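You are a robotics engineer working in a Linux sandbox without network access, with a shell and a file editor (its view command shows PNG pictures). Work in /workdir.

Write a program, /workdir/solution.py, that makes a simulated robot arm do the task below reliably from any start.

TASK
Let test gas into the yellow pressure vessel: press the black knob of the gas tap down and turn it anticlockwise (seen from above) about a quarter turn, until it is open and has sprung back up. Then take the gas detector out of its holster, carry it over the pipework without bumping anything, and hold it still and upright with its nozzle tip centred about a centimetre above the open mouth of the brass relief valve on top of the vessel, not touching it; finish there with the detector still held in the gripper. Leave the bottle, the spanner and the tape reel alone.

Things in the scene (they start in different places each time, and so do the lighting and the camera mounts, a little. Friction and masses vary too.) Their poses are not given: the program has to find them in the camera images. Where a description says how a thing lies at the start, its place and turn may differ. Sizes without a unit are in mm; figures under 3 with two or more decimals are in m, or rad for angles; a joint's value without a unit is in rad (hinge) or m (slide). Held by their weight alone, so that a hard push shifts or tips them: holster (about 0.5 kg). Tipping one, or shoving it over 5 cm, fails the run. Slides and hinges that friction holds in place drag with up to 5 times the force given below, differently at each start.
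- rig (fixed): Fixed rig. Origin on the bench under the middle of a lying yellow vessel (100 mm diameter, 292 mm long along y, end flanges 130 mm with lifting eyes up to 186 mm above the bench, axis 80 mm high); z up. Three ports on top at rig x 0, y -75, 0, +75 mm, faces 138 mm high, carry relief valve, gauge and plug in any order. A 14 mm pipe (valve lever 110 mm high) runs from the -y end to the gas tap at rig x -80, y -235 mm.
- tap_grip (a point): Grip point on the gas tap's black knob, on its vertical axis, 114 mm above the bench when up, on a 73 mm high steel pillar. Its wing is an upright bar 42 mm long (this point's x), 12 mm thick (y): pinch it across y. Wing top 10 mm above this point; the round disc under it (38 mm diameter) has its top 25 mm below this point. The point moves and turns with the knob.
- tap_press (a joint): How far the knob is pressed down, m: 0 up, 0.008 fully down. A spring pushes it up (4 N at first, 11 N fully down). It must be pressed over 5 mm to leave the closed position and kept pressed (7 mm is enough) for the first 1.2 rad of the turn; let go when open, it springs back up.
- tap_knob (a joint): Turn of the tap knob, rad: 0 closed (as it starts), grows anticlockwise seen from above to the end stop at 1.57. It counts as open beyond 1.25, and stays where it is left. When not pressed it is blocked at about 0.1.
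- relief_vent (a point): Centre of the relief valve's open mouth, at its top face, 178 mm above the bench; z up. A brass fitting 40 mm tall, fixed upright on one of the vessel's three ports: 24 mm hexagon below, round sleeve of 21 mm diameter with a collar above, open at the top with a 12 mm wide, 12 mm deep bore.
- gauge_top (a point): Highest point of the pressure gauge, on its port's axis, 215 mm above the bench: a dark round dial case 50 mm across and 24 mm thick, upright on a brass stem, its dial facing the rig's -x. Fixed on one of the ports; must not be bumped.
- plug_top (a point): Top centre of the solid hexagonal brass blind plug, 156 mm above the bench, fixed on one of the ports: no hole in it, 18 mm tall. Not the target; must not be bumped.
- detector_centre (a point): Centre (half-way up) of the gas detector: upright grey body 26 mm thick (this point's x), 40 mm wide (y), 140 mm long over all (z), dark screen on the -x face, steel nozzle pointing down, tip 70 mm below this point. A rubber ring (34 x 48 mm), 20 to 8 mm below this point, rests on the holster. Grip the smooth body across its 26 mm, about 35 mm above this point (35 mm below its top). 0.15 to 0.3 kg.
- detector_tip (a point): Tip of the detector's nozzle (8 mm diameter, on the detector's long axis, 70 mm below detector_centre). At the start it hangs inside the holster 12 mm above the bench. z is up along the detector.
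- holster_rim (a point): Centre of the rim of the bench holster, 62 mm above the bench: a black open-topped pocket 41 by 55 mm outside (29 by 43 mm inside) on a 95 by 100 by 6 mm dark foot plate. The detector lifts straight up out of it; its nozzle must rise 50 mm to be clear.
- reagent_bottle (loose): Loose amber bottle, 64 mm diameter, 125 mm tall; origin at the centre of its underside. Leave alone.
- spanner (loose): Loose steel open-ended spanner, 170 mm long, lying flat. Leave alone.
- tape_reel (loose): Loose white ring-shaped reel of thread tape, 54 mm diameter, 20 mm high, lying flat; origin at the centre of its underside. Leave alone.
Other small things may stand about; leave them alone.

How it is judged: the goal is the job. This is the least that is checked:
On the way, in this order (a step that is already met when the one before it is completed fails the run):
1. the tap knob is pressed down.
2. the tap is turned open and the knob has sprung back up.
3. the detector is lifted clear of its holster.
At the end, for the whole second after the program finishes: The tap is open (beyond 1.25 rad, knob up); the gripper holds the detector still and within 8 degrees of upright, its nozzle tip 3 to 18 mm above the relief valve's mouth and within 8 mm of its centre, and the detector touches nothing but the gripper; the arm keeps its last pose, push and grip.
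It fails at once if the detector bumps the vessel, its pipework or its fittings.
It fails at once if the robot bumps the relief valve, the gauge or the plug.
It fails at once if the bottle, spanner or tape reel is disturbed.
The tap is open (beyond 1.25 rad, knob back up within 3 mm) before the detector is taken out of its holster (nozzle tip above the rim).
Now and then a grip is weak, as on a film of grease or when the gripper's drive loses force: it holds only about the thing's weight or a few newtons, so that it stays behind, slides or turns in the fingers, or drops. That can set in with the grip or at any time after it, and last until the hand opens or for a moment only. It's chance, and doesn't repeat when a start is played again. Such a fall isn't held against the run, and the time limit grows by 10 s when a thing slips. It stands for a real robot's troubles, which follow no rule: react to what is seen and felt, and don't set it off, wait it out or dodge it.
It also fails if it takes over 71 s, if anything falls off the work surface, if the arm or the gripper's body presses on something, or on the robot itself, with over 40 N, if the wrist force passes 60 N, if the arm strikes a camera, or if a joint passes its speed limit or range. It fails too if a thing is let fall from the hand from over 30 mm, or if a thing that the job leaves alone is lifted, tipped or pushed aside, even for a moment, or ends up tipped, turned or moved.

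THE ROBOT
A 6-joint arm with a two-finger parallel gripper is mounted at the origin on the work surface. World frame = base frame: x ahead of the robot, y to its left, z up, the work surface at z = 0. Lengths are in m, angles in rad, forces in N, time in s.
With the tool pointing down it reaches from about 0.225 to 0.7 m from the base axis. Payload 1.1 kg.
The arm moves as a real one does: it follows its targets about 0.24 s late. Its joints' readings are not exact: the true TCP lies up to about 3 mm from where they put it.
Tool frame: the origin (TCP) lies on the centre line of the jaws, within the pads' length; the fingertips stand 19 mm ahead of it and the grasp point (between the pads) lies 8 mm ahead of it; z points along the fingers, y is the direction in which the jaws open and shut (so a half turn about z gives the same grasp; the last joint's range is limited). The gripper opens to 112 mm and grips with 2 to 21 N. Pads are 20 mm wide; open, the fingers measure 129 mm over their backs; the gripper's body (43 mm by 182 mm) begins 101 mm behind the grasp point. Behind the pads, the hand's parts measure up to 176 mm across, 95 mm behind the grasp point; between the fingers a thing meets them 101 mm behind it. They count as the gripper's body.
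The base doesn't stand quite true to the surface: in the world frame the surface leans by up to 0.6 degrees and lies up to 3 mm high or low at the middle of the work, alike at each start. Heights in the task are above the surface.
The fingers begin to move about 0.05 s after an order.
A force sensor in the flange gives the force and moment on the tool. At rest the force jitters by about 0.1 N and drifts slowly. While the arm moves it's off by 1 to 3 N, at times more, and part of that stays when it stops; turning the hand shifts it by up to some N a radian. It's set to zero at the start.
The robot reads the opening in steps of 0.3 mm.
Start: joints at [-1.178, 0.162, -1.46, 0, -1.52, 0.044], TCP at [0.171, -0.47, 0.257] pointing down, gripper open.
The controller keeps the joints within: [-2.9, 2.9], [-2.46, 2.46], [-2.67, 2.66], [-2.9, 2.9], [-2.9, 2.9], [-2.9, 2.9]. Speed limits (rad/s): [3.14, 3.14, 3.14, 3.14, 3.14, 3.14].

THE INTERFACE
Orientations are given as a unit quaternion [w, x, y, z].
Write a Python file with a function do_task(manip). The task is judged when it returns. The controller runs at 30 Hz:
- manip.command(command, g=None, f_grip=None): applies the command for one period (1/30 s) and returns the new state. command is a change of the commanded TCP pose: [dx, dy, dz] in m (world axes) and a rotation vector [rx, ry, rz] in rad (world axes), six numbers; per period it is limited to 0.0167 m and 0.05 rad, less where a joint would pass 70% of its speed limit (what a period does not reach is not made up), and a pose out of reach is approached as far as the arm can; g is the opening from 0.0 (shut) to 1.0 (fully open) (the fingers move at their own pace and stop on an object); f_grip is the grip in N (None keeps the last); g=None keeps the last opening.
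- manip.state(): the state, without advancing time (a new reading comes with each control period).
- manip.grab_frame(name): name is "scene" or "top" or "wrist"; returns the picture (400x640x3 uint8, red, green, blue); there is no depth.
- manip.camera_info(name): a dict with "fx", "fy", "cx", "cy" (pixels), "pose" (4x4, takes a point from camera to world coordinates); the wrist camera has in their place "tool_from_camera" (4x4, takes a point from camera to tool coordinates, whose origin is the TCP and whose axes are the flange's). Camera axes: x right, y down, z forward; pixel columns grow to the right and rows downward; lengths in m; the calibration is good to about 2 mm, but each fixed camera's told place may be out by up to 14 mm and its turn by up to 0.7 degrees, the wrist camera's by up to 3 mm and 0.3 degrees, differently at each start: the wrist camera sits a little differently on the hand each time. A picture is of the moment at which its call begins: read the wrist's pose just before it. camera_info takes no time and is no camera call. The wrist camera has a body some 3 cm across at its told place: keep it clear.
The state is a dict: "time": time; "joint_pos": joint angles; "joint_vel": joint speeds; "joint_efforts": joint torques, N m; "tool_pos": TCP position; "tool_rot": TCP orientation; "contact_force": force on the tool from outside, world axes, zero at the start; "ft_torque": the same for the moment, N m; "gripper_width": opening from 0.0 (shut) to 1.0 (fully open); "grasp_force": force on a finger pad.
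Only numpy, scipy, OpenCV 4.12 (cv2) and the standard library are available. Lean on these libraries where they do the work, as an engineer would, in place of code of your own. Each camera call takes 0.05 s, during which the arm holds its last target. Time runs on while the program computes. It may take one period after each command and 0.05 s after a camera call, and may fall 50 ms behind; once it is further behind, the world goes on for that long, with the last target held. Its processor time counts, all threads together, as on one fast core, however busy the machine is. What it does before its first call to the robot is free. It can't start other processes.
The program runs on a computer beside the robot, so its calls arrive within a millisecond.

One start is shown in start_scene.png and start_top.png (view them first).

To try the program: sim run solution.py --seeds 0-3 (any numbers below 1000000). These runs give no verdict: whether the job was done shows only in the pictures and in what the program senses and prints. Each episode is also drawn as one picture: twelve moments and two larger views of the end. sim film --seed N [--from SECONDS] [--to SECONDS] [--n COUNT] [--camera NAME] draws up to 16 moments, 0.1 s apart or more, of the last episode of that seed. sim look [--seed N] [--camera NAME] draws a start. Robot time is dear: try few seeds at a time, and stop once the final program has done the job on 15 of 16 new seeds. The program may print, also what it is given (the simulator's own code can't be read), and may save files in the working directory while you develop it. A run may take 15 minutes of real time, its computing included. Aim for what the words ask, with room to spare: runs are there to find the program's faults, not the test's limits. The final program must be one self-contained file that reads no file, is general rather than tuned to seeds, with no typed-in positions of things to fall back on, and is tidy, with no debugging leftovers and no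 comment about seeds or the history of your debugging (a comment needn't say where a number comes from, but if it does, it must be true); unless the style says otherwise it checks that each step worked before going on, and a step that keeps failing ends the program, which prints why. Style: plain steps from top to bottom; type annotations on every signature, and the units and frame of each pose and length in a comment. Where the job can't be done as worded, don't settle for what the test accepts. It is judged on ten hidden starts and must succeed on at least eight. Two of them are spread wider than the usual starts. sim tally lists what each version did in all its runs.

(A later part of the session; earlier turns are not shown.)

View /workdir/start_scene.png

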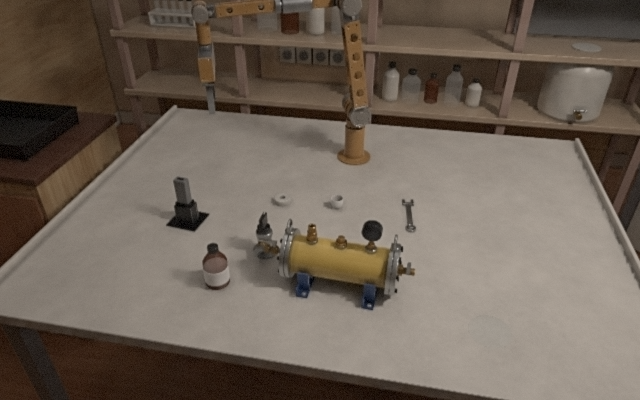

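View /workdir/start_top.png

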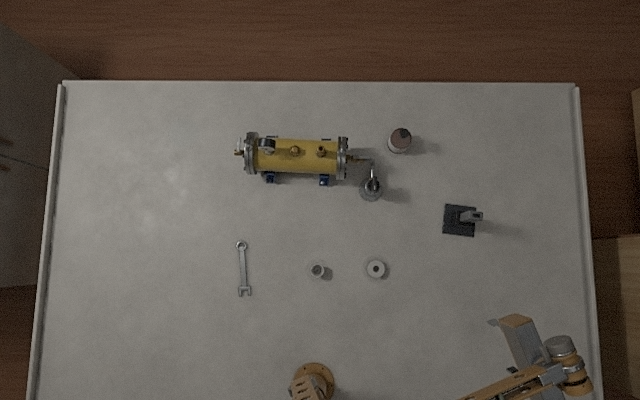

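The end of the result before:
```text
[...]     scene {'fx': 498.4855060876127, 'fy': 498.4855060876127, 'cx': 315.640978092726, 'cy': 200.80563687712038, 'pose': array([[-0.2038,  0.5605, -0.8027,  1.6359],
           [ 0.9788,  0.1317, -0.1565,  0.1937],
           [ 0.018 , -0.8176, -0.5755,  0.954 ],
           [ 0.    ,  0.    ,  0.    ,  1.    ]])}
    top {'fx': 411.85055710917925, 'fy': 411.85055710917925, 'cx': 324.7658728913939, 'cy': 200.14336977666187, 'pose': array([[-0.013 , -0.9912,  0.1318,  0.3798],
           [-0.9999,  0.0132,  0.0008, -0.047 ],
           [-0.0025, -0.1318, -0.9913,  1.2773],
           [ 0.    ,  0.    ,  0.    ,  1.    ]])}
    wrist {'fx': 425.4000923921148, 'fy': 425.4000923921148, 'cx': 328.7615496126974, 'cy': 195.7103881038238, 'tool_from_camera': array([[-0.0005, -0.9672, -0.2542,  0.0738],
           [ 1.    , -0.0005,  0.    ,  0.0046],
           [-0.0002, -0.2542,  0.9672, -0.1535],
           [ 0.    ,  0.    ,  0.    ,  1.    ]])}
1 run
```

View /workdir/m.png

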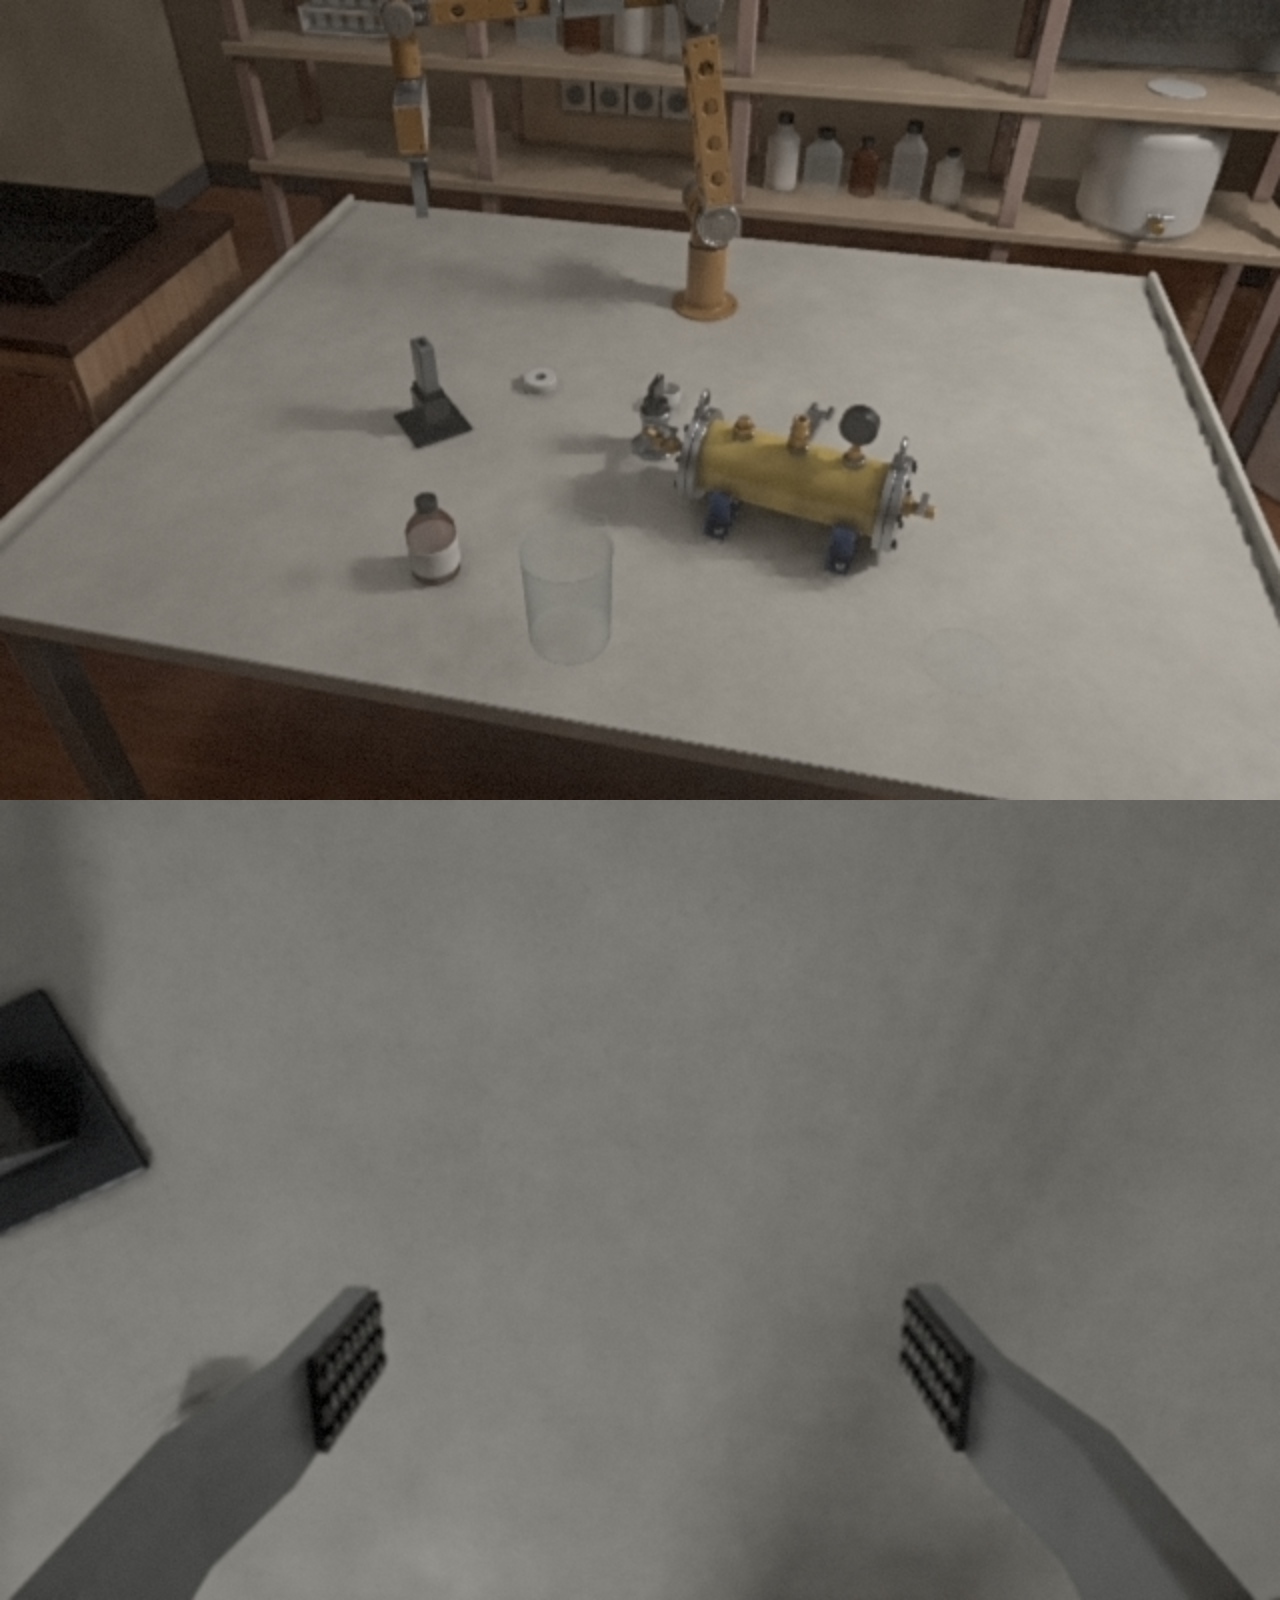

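```bash
cd /workdir; cat > base.py <<'E'
import numpy as np, cv2, pickle, time
from scipy.spatial.transform import Rotation as Rot
def rot(s): return Rot.from_quat(np.roll(s['tool_rot'],-1))
def down(yaw): return Rot.from_euler('z',yaw)*Rot.from_euler('x',np.pi)
class Arm:
    def __init__(s,m):
        s.m=m; st=m.state(); s.p=st['tool_pos'].copy(); s.r=rot(st); s.shots=[]; s.log=[]
    def step(s,p,r,g=None,f=None):
        st=s.m.command(np.r_[p-s.p,(r*s.r.inv()).as_rotvec()],g,f); s.p=np.array(p); s.r=r; s.log.append((st,s.p.copy())); return st
    def move(s,p,r,v=0.3,w=1.0,g=None,f=None,settle=15):
        p=np.array(p,float);p0=s.p.copy();r0=s.r;rv=(r*r0.inv()).as_rotvec()
        n=int(30*max(1.5*np.linalg.norm(p-p0)/v,1.5*np.linalg.norm(rv)/w,0.4))
        for i in range(1,n+1):
            u=i/n;u=u*u*(3-2*u)
            s.step(p0+u*(p-p0),Rot.from_rotvec(u*rv)*r0,g,f)
        for i in range(settle): st=s.step(s.p,s.r,g,f)
    def shot(s,name,tag):
        st=s.m.state();ci=s.m.camera_info(name);im=s.m.grab_frame(name)
        T=np.eye(4);T[:3,:3]=rot(st).as_matrix();T[:3,3]=st['tool_pos']
        P=T@ci['tool_from_camera'] if name=='wrist' else ci['pose']
        d=dict(tag=tag,name=name,im=im,K=np.array([[ci['fx'],0,ci['cx']],[0,ci['fy'],ci['cy']],[0,0,1]]),P=np.array(P),T=T,st=st)
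        s.shots.append(d)
        if name=='wrist': print(tag,round(st['time'],2),'err',np.round((st['tool_pos']-s.p)*1e3,1),np.round((rot(st)*s.r.inv()).as_rotvec(),4),np.round(st['joint_pos'],2),np.round(st['contact_force'],1))
        return d
def ortho(d,z,x0=0.1,x1=0.85,y0=-0.6,y1=0.6,res=0.003):
    X,Y=np.meshgrid(np.arange(x0,x1,res),np.arange(y0,y1,res))
    c=(np.stack([X,Y,X*0+z],-1)-d['P'][:3,3])@d['P'][:3,:3]@d['K'].T
    return cv2.remap(d['im'],(c[...,0]/c[...,2]).astype('f'),(c[...,1]/c[...,2]).astype('f'),1),X,Y
def coarse(d):
    o,X,Y=ortho(d,0.09); h=cv2.cvtColor(cv2.GaussianBlur(o,(5,5),0),cv2.COLOR_RGB2HSV)
    m=cv2.inRange(h,(19,110,40),(35,255,255)); m=cv2.morphologyEx(m,cv2.MORPH_CLOSE,np.ones((7,7)));m=cv2.morphologyEx(m,cv2.MORPH_OPEN,np.ones((7,7)))
    c=max(cv2.findContours(m,0,1)[0],key=cv2.contourArea)[:,0]
    (cx,cy),(a,b),an=cv2.minAreaRect(np.c_[X[c[:,1],c[:,0]],Y[c[:,1],c[:,0]]].astype('f'))
    yaw=np.radians(an)+(np.pi/2 if a>b else 0); yaw=(yaw+np.pi/2)%np.pi-np.pi/2
    o,X,Y=ortho(d,0.01); g=cv2.blur(o.max(2).astype('f'),(29,29))
    u=(X-cx)*np.cos(yaw)+(Y-cy)*np.sin(yaw);v=-(X-cx)*np.sin(yaw)+(Y-cy)*np.cos(yaw)
    g[(abs(u)<.11)&(abs(v)<.22)]=255; g[(X>.7)|(abs(Y)>.52)|(X<.2)]=255
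    i=np.unravel_index(g.argmin(),g.shape)
    return np.array([cx,cy]),yaw,np.array([X[i],Y[i]])
E
cat base.py > p1.py; cat >> p1.py <<'E'
def do_task(m):
    a=Arm(m); d=a.shot('top','top'); a.shot('scene','scene'); a.shot('wrist','start')
    c,yaw,h=coarse(d); print(c,yaw,h)
    R=Rot.from_euler('z',yaw); tap=np.r_[c,0]+R.apply([-.08,-.235,0]); c=np.r_[c,0]; h=np.r_[h,0]
    def look(p,yaw,z,dx,tag,dy=0,g=None):
        r=down(yaw); a.move(p+[0,0,z]+r.apply([dx,dy,0]),r,g=g); a.shot('wrist',tag)
    look(h,-np.pi/2,.24,-.06,'h1'); look(h,-np.pi/2,.2,0,'h2'); look(h,0,.24,-.03,'h3')
    look(tap,yaw,.22,-.06,'t1'); look(tap,yaw,.17,0,'t2',g=.5); look(tap,yaw+np.pi/2,.2,0,'t3')
    a.move(a.p+[0,0,.07],a.r)
    look(c,yaw,.3,-.05,'r1',g=1);look(c,yaw,.27,0.03,'r2');look(c,yaw-np.pi/2,.27,-.05,'r3');look(c,yaw,.26,-.13,'r4')
    pickle.dump(a.shots,open(f'd/p1_{int(c[0]*1e3)}_{int(c[1]*1e3)}.pk','wb'))
E
sim run p1.py --seeds 0,7; ls d
cat > show.py <<'E'
import pickle,sys,cv2,numpy as np
S=pickle.load(open(sys.argv[1],'rb'));ims=[]
for d in S:
    if d['tag'] in('top','start'):continue
    i=d['im'][...,::-1].copy();cv2.putText(i,d['tag'],(5,20),0,.7,(0,255,0),2);ims.append(i)
while len(ims)%3: ims.append(ims[0]*0)
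cv2.imwrite(sys.argv[2],np.vstack([np.hstack(ims[i:i+3]) for i in range(0,len(ims),3)]))
E
```

```text
seed 0: ran (24.28 s)
  peaks (forces smoothed over 0.04 s; joint_speed as a share of its limit): {'wrist_N': 1.27, 'joint_speed': 0.4}
  printed:
    start 0.1 err [-0.   0.1  0. ] [0.0002 0.0001 0.    ] [-1.18  0.16 -1.46  0.   -1.52  0.04] [ 0.  -0.1  0.1]
    [0.5813846  0.21842307] -0.19739563052554487 [ 0.466 -0.363]
    h1 2.32 err [-0.1 -0.4  0.4] [-0.0011  0.002   0.0025] [-0.54  0.31 -1.32 -0.   -1.51  1.03] [ 1.5 -0.5 -0.1]
    h2 3.27 err [0.3 0.3 1. ] [-0.0016  0.0022  0.0018] [-0.62  0.42 -1.27 -0.   -1.46  0.95] [ 2.2 -0.5  0.3]
    h3 6.15 err [ 0.4 -0.   0.1] [-0.0024 -0.      0.0016] [-0.65  0.34 -1.28 -0.   -1.52 -0.66] [-6.7 -3.1 -0.6]
    t1 8.6 err [ 0.3 -0.5  0.3] [-0.0028  0.0001  0.0018] [ 0.09 -0.09 -1.81 -0.   -1.43  0.29] [-6.4 -2.6 -0. ]
    t2 9.55 err [-0.5  0.   1. ] [-0.0033 -0.0012  0.0021] [ 0.06  0.08 -1.75 -0.   -1.31  0.25] [-6.6 -2.2 -0.1]
    t3 12.43 err [-0.1 -0.1 -0.1] [-0.0001 -0.0007  0.0017] [ 0.06  0.07 -1.7  -0.   -1.38 -1.32] [ -6.2 -11.4  -0.5]
    r1 16.22 err [ 0.6 -0.2  0.3] [-0.0022 -0.0012  0.0028] [ 0.44  0.38 -1.09 -0.   -1.67  0.64] [-6.6 -2.4  0. ]
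    r2 17.17 err [-0.5 -0.2  0.9] [-0.0032 -0.0013  0.0015] [ 0.37  0.58 -0.88 -0.   -1.68  0.57] [-6.9 -2.1  0.3]
    r3 20.05 err [ 0.5 -0.2  0.1] [-0.0001  0.0029  0.0034] [ 0.46  0.59 -0.86  0.   -1.69  2.22] [ 3.2 -1.9 -0.2]
    r4 22.93 err [ 0.4 -0.1  0.2] [-0.0032  0.0007  0.0015] [ 0.54  0.2  -1.4  -0.   -1.54  0.73] [-6.  -1.6 -0.1]
seed 7: ran (23.55 s)
  peaks (forces smoothed over 0.04 s; joint_speed as a share of its limit): {'wrist_N': 1.39, 'joint_speed': 0.4}
  printed:
    start 0.1 err [-0.   0.1  0. ] [0.0002 0.0001 0.    ] [-1.18  0.16 -1.46  0.   -1.52  0.04] [ 0.2 -0.  -0.1]
    [0.65101641 0.09418033] -0.09066052825096804 [ 0.52  -0.246]
    h1 2.88 err [-0.1 -0.5  0.2] [-0.0007  0.0026  0.0021] [-0.3   0.3  -1.33 -0.   -1.51  1.26] [ 0.  -0.8  0.3]
    h2 3.83 err [0.3 0.4 0.6] [-0.0012  0.0024  0.0015] [-0.4   0.38 -1.33 -0.   -1.44  1.17] [-0.1 -0.8 -0.2]
    h3 6.72 err [0.5 0.2 0.1] [-0.0021 -0.0002  0.0017] [-0.42  0.29 -1.34 -0.   -1.51 -0.43] [-1.8  1.3  0.2]
    t1 7.87 err [ 0.5 -1.   0.4] [-0.0028 -0.0001  0.0024] [-0.21  0.19 -1.51 -0.   -1.44 -0.12] [-2.   1.1  0.2]
    t2 8.82 err [-0.5 -0.1  1.2] [-0.0033 -0.0017  0.0022] [-0.2   0.36 -1.42 -0.   -1.36 -0.11] [-2.6  1.4  0.1]
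    t3 11.7 err [ 0.3  0.1 -0.2] [ 0.0004 -0.0019  0.002 ] [-0.2   0.35 -1.36  0.   -1.43 -1.68] [-4.2 -1.4 -0.3]
    r1 15.48 err [ 0.3 -0.4  0.4] [-0.0026 -0.0008  0.0027] [ 0.2   0.47 -0.97 -0.   -1.7   0.29] [-2.3  0.7  0.2]
    r2 16.43 err [-0.2  0.1  0.8] [-0.0029 -0.0026  0.0018] [ 0.17  0.73 -0.65 -0.   -1.76  0.26] [-2.4  0.9  0.1]
    r3 19.32 err [ 0.8 -0.1  0.1] [-0.0003  0.0022  0.0034] [ 0.25  0.67 -0.74  0.   -1.73  1.91] [ 0.6 -1.4 -0.4]
    r4 22.2 err [0.3 0.1 0.2] [-0.0029  0.0004  0.0018] [ 0.24  0.25 -1.35 -0.   -1.54  0.33] [-1.9  1.7  0.1]
seed 0 drawn, picture: /workdir/pics/film_3_0.png
seed 7 drawn, picture: /workdir/pics/film_3_7.png
2 run
p0_scene.png
p0_top.png
p0_wrist.png
p1_581_218.pk
p1_651_94.pk
```

```bash
cd /workdir; python3 show.py d/p1_581_218.pk m.png; python3 show.py d/p1_651_94.pk m2.png
```

View /workdir/m.png

View /workdir/m2.png

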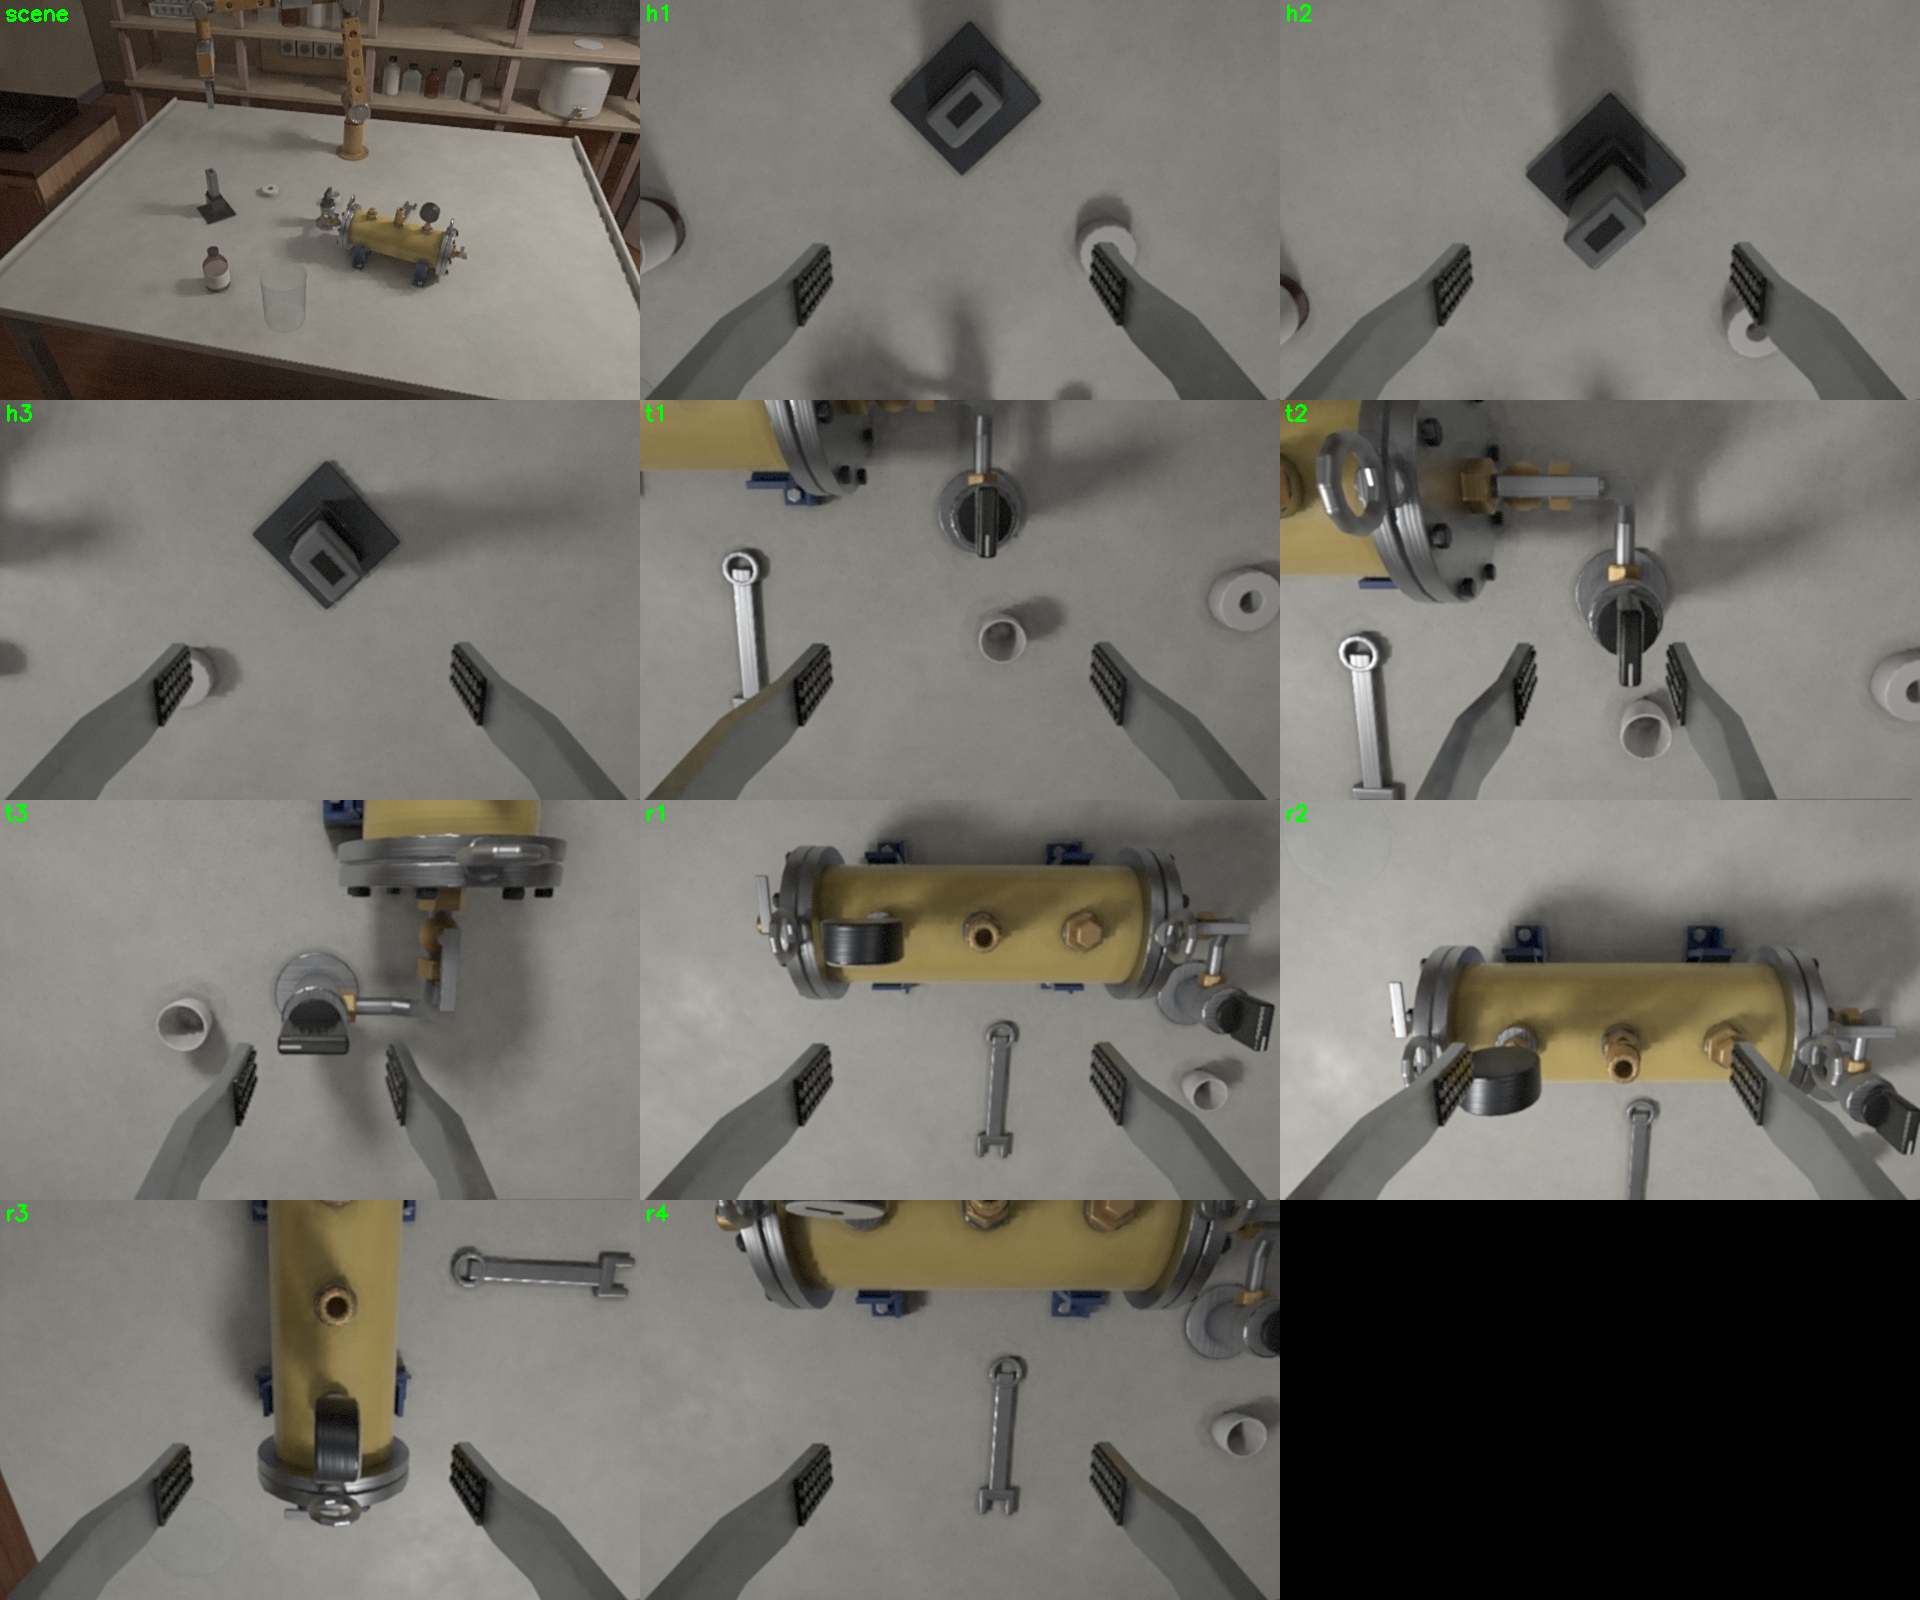

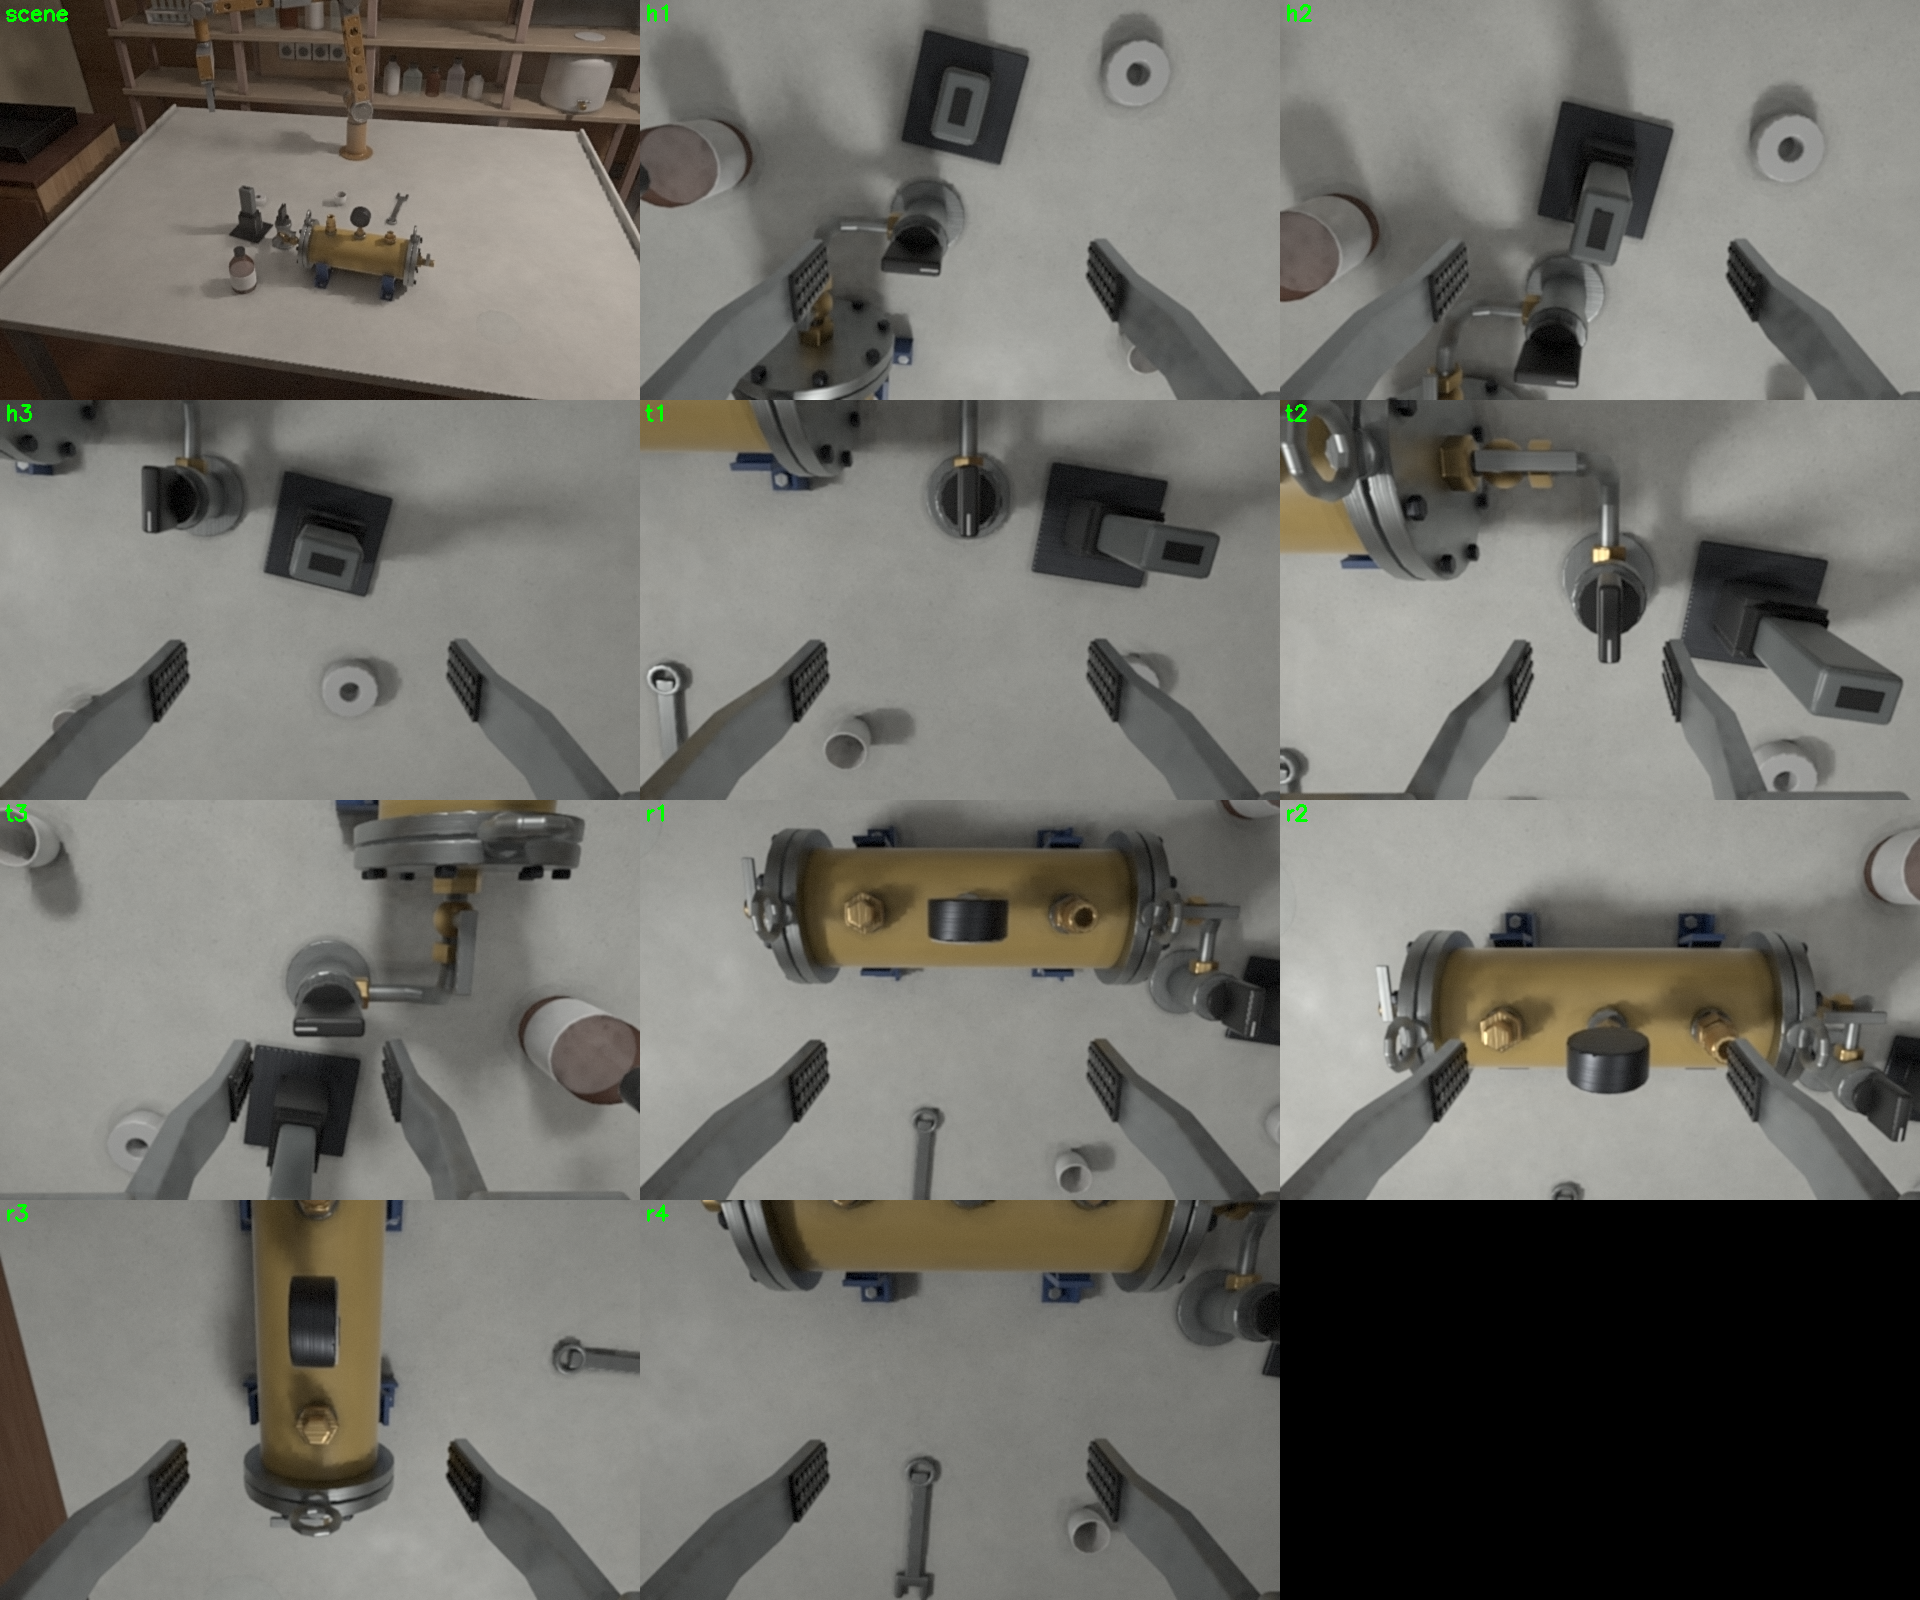

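```bash
cd /workdir; cat > o.py <<'E'
from base import *
rows=[]
for f in ['d/p1_581_218.pk','d/p1_651_94.pk']:
    S={d['tag']:d for d in pickle.load(open(f,'rb'))}
    c,yaw,h=coarse(S['top']); tap=c+Rot.from_euler('z',yaw).apply([-.08,-.235,0])[:2]
    v=c if '581' in f else c+Rot.from_euler('z',yaw).apply([0,-.075,0])[:2]
    r=[]
    for t,p,z in [('h1',h,.152),('h2',h,.152),('h3',h,.152),('t1',tap,.124),('t2',tap,.124),('t3',tap,.124),('r1',v,.178),('r2',v,.178)]:
        o=ortho(S[t],z,p[0]-.05,p[0]+.04999,p[1]-.05,p[1]+.04999,.00025)[0]
        o=cv2.convertScaleAbs(o[...,::-1],alpha=1.6)
        for k in range(0,400,40): o[k,::4]=(0,255,0); o[::4,k]=(0,255,0)
        r.append(o)
    rows+=[np.hstack(r[:4]),np.hstack(r[4:])]
cv2.imwrite('m.png',np.vstack(rows))
E
python3 o.py
```

View /workdir/m.png

View /workdir/pics/film_3_7.png

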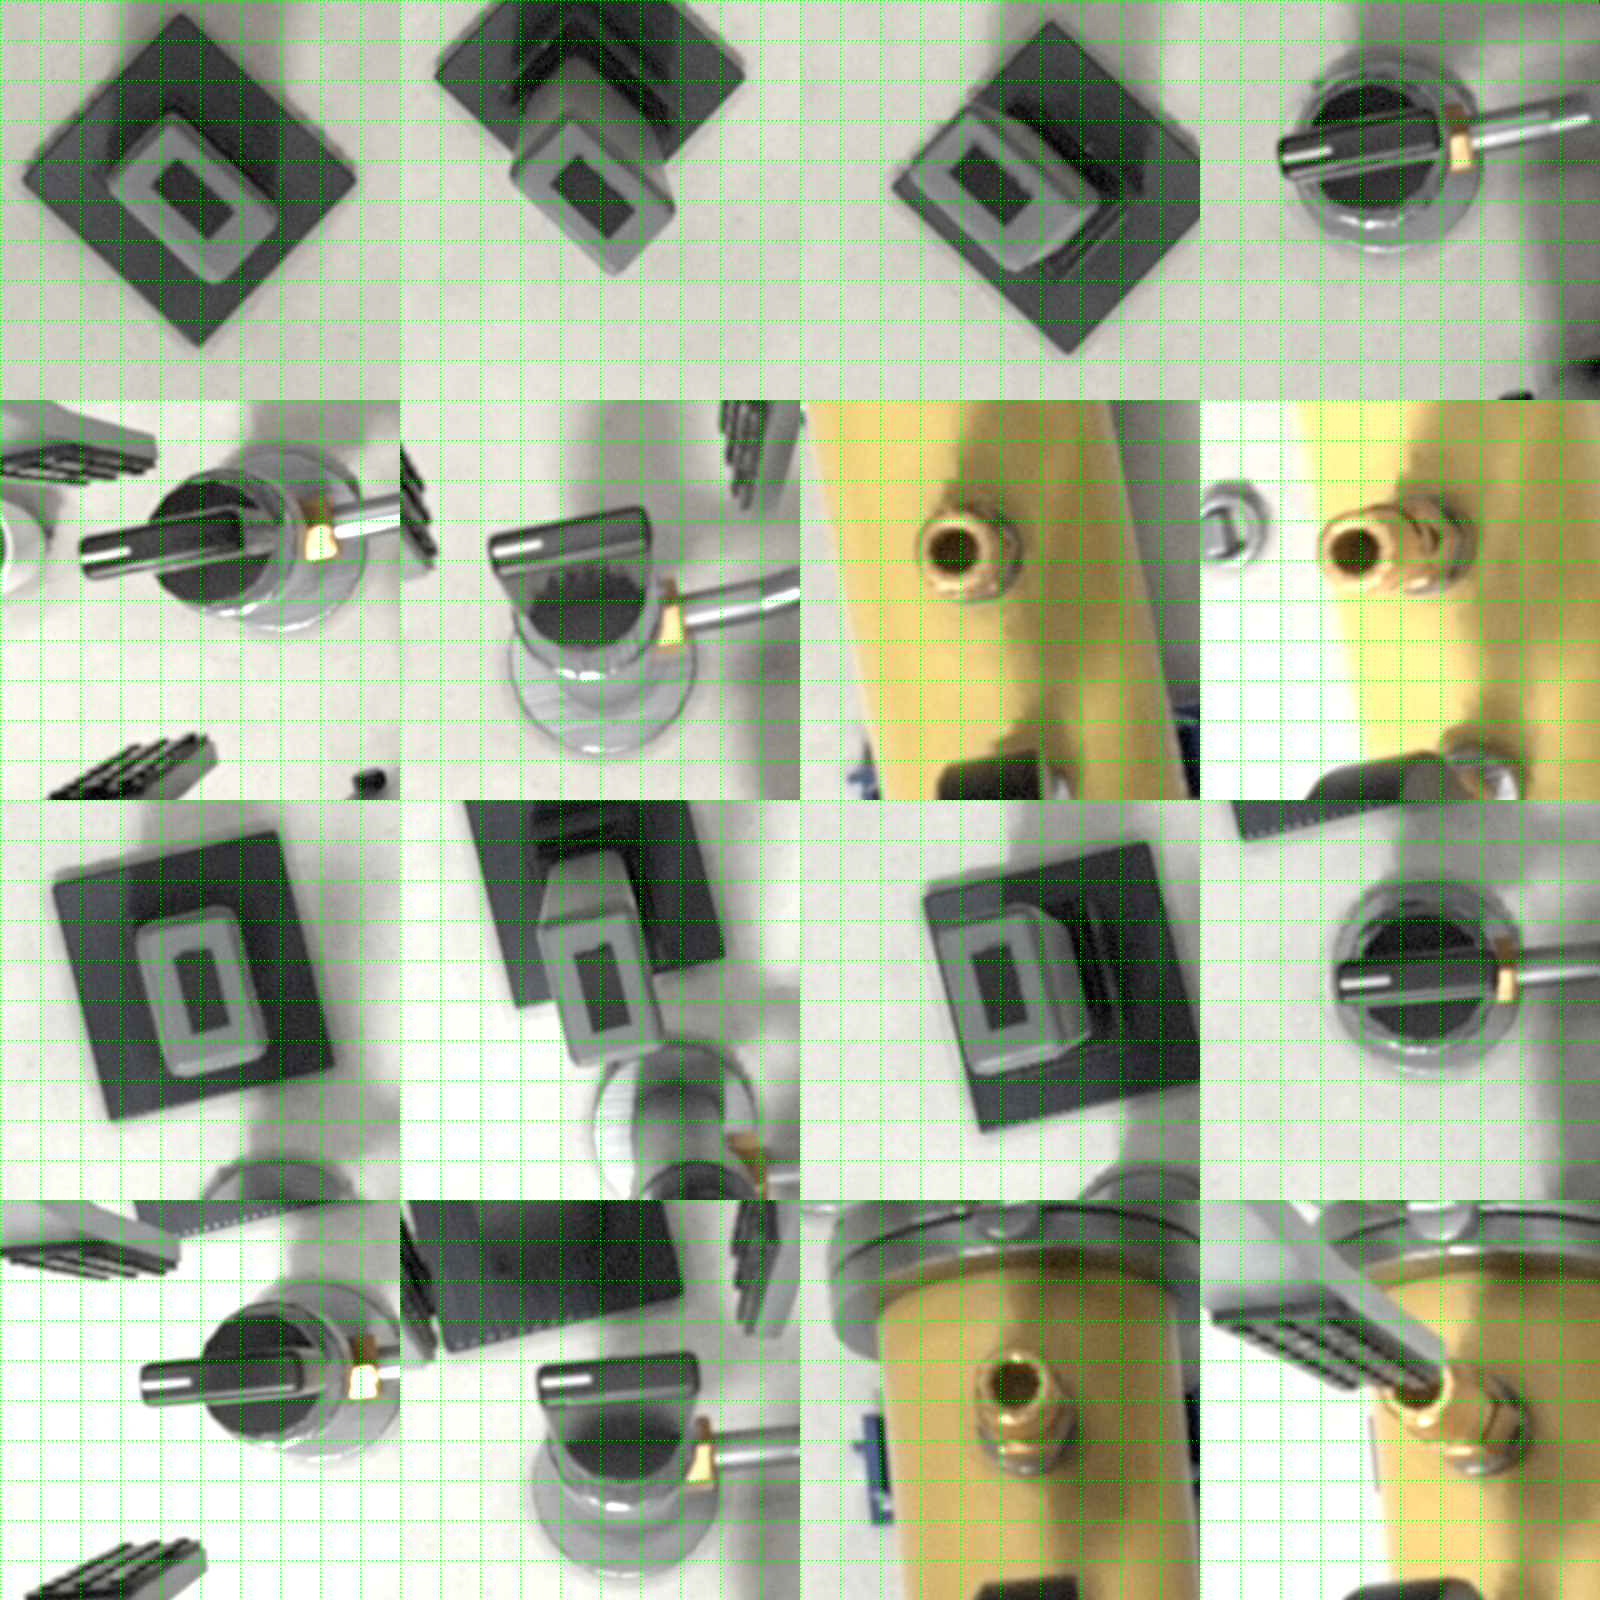

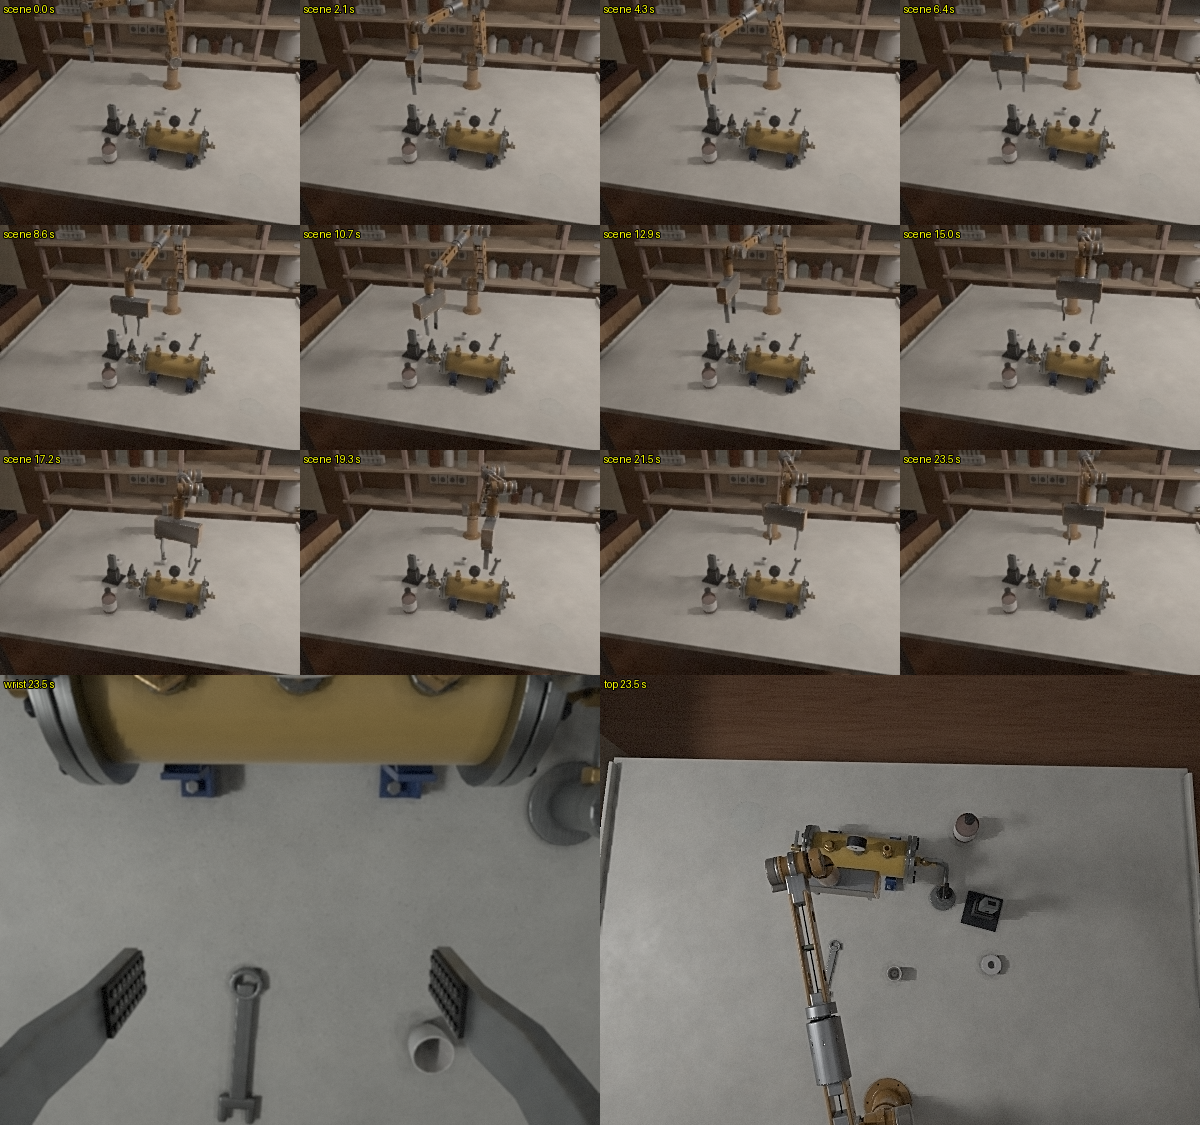

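```bash
cd /workdir; cat > k.py <<'E'
from base import *
from scipy.optimize import least_squares
Q=[];P=[]
for f in ['d/p1_581_218.pk','d/p1_651_94.pk']:
    for d in pickle.load(open(f,'rb')): Q.append(d['st']['joint_pos']);P.append(d['st']['tool_pos'])
Q=np.array(Q);P=np.array(P)
a=Q[:,1];b=a-Q[:,2]
def f(x):
    r=x[0]*np.sin(a)+x[1]*np.sin(b)+x[2]*np.cos(b)+x[4]+x[5]*np.cos(a); z=x[3]+x[0]*np.cos(a)+x[1]*np.cos(b)-x[2]*np.sin(b)-x[5]*np.sin(a)
    return np.r_[r-np.hypot(P[:,0],P[:,1]),z-P[:,2]]
s=least_squares(f,[.4,.4,0,0,0,0]);print(s.x,np.abs(s.fun).max())
x=s.x;L=np.hypot(x[0],x[5])+np.hypot(x[1],x[2])
for r in [.6,.65,.68,.7,.72,.74,.76]: print(r,x[3]+np.sqrt(L*L-(r-x[4])**2))
E
python3 k.py
```

```text
[ 0.38383823  0.43773804 -0.00191523 -0.10127087  0.00146728 -0.00062921] 0.0007907379935543357
0.6 0.4615380522204453
0.65 0.4031105441430438
0.68 0.3619662698183794
0.7 0.3312188279988881
0.72 0.2971083840134315
0.74 0.25868012827929515
0.76 0.2143608968899553
```

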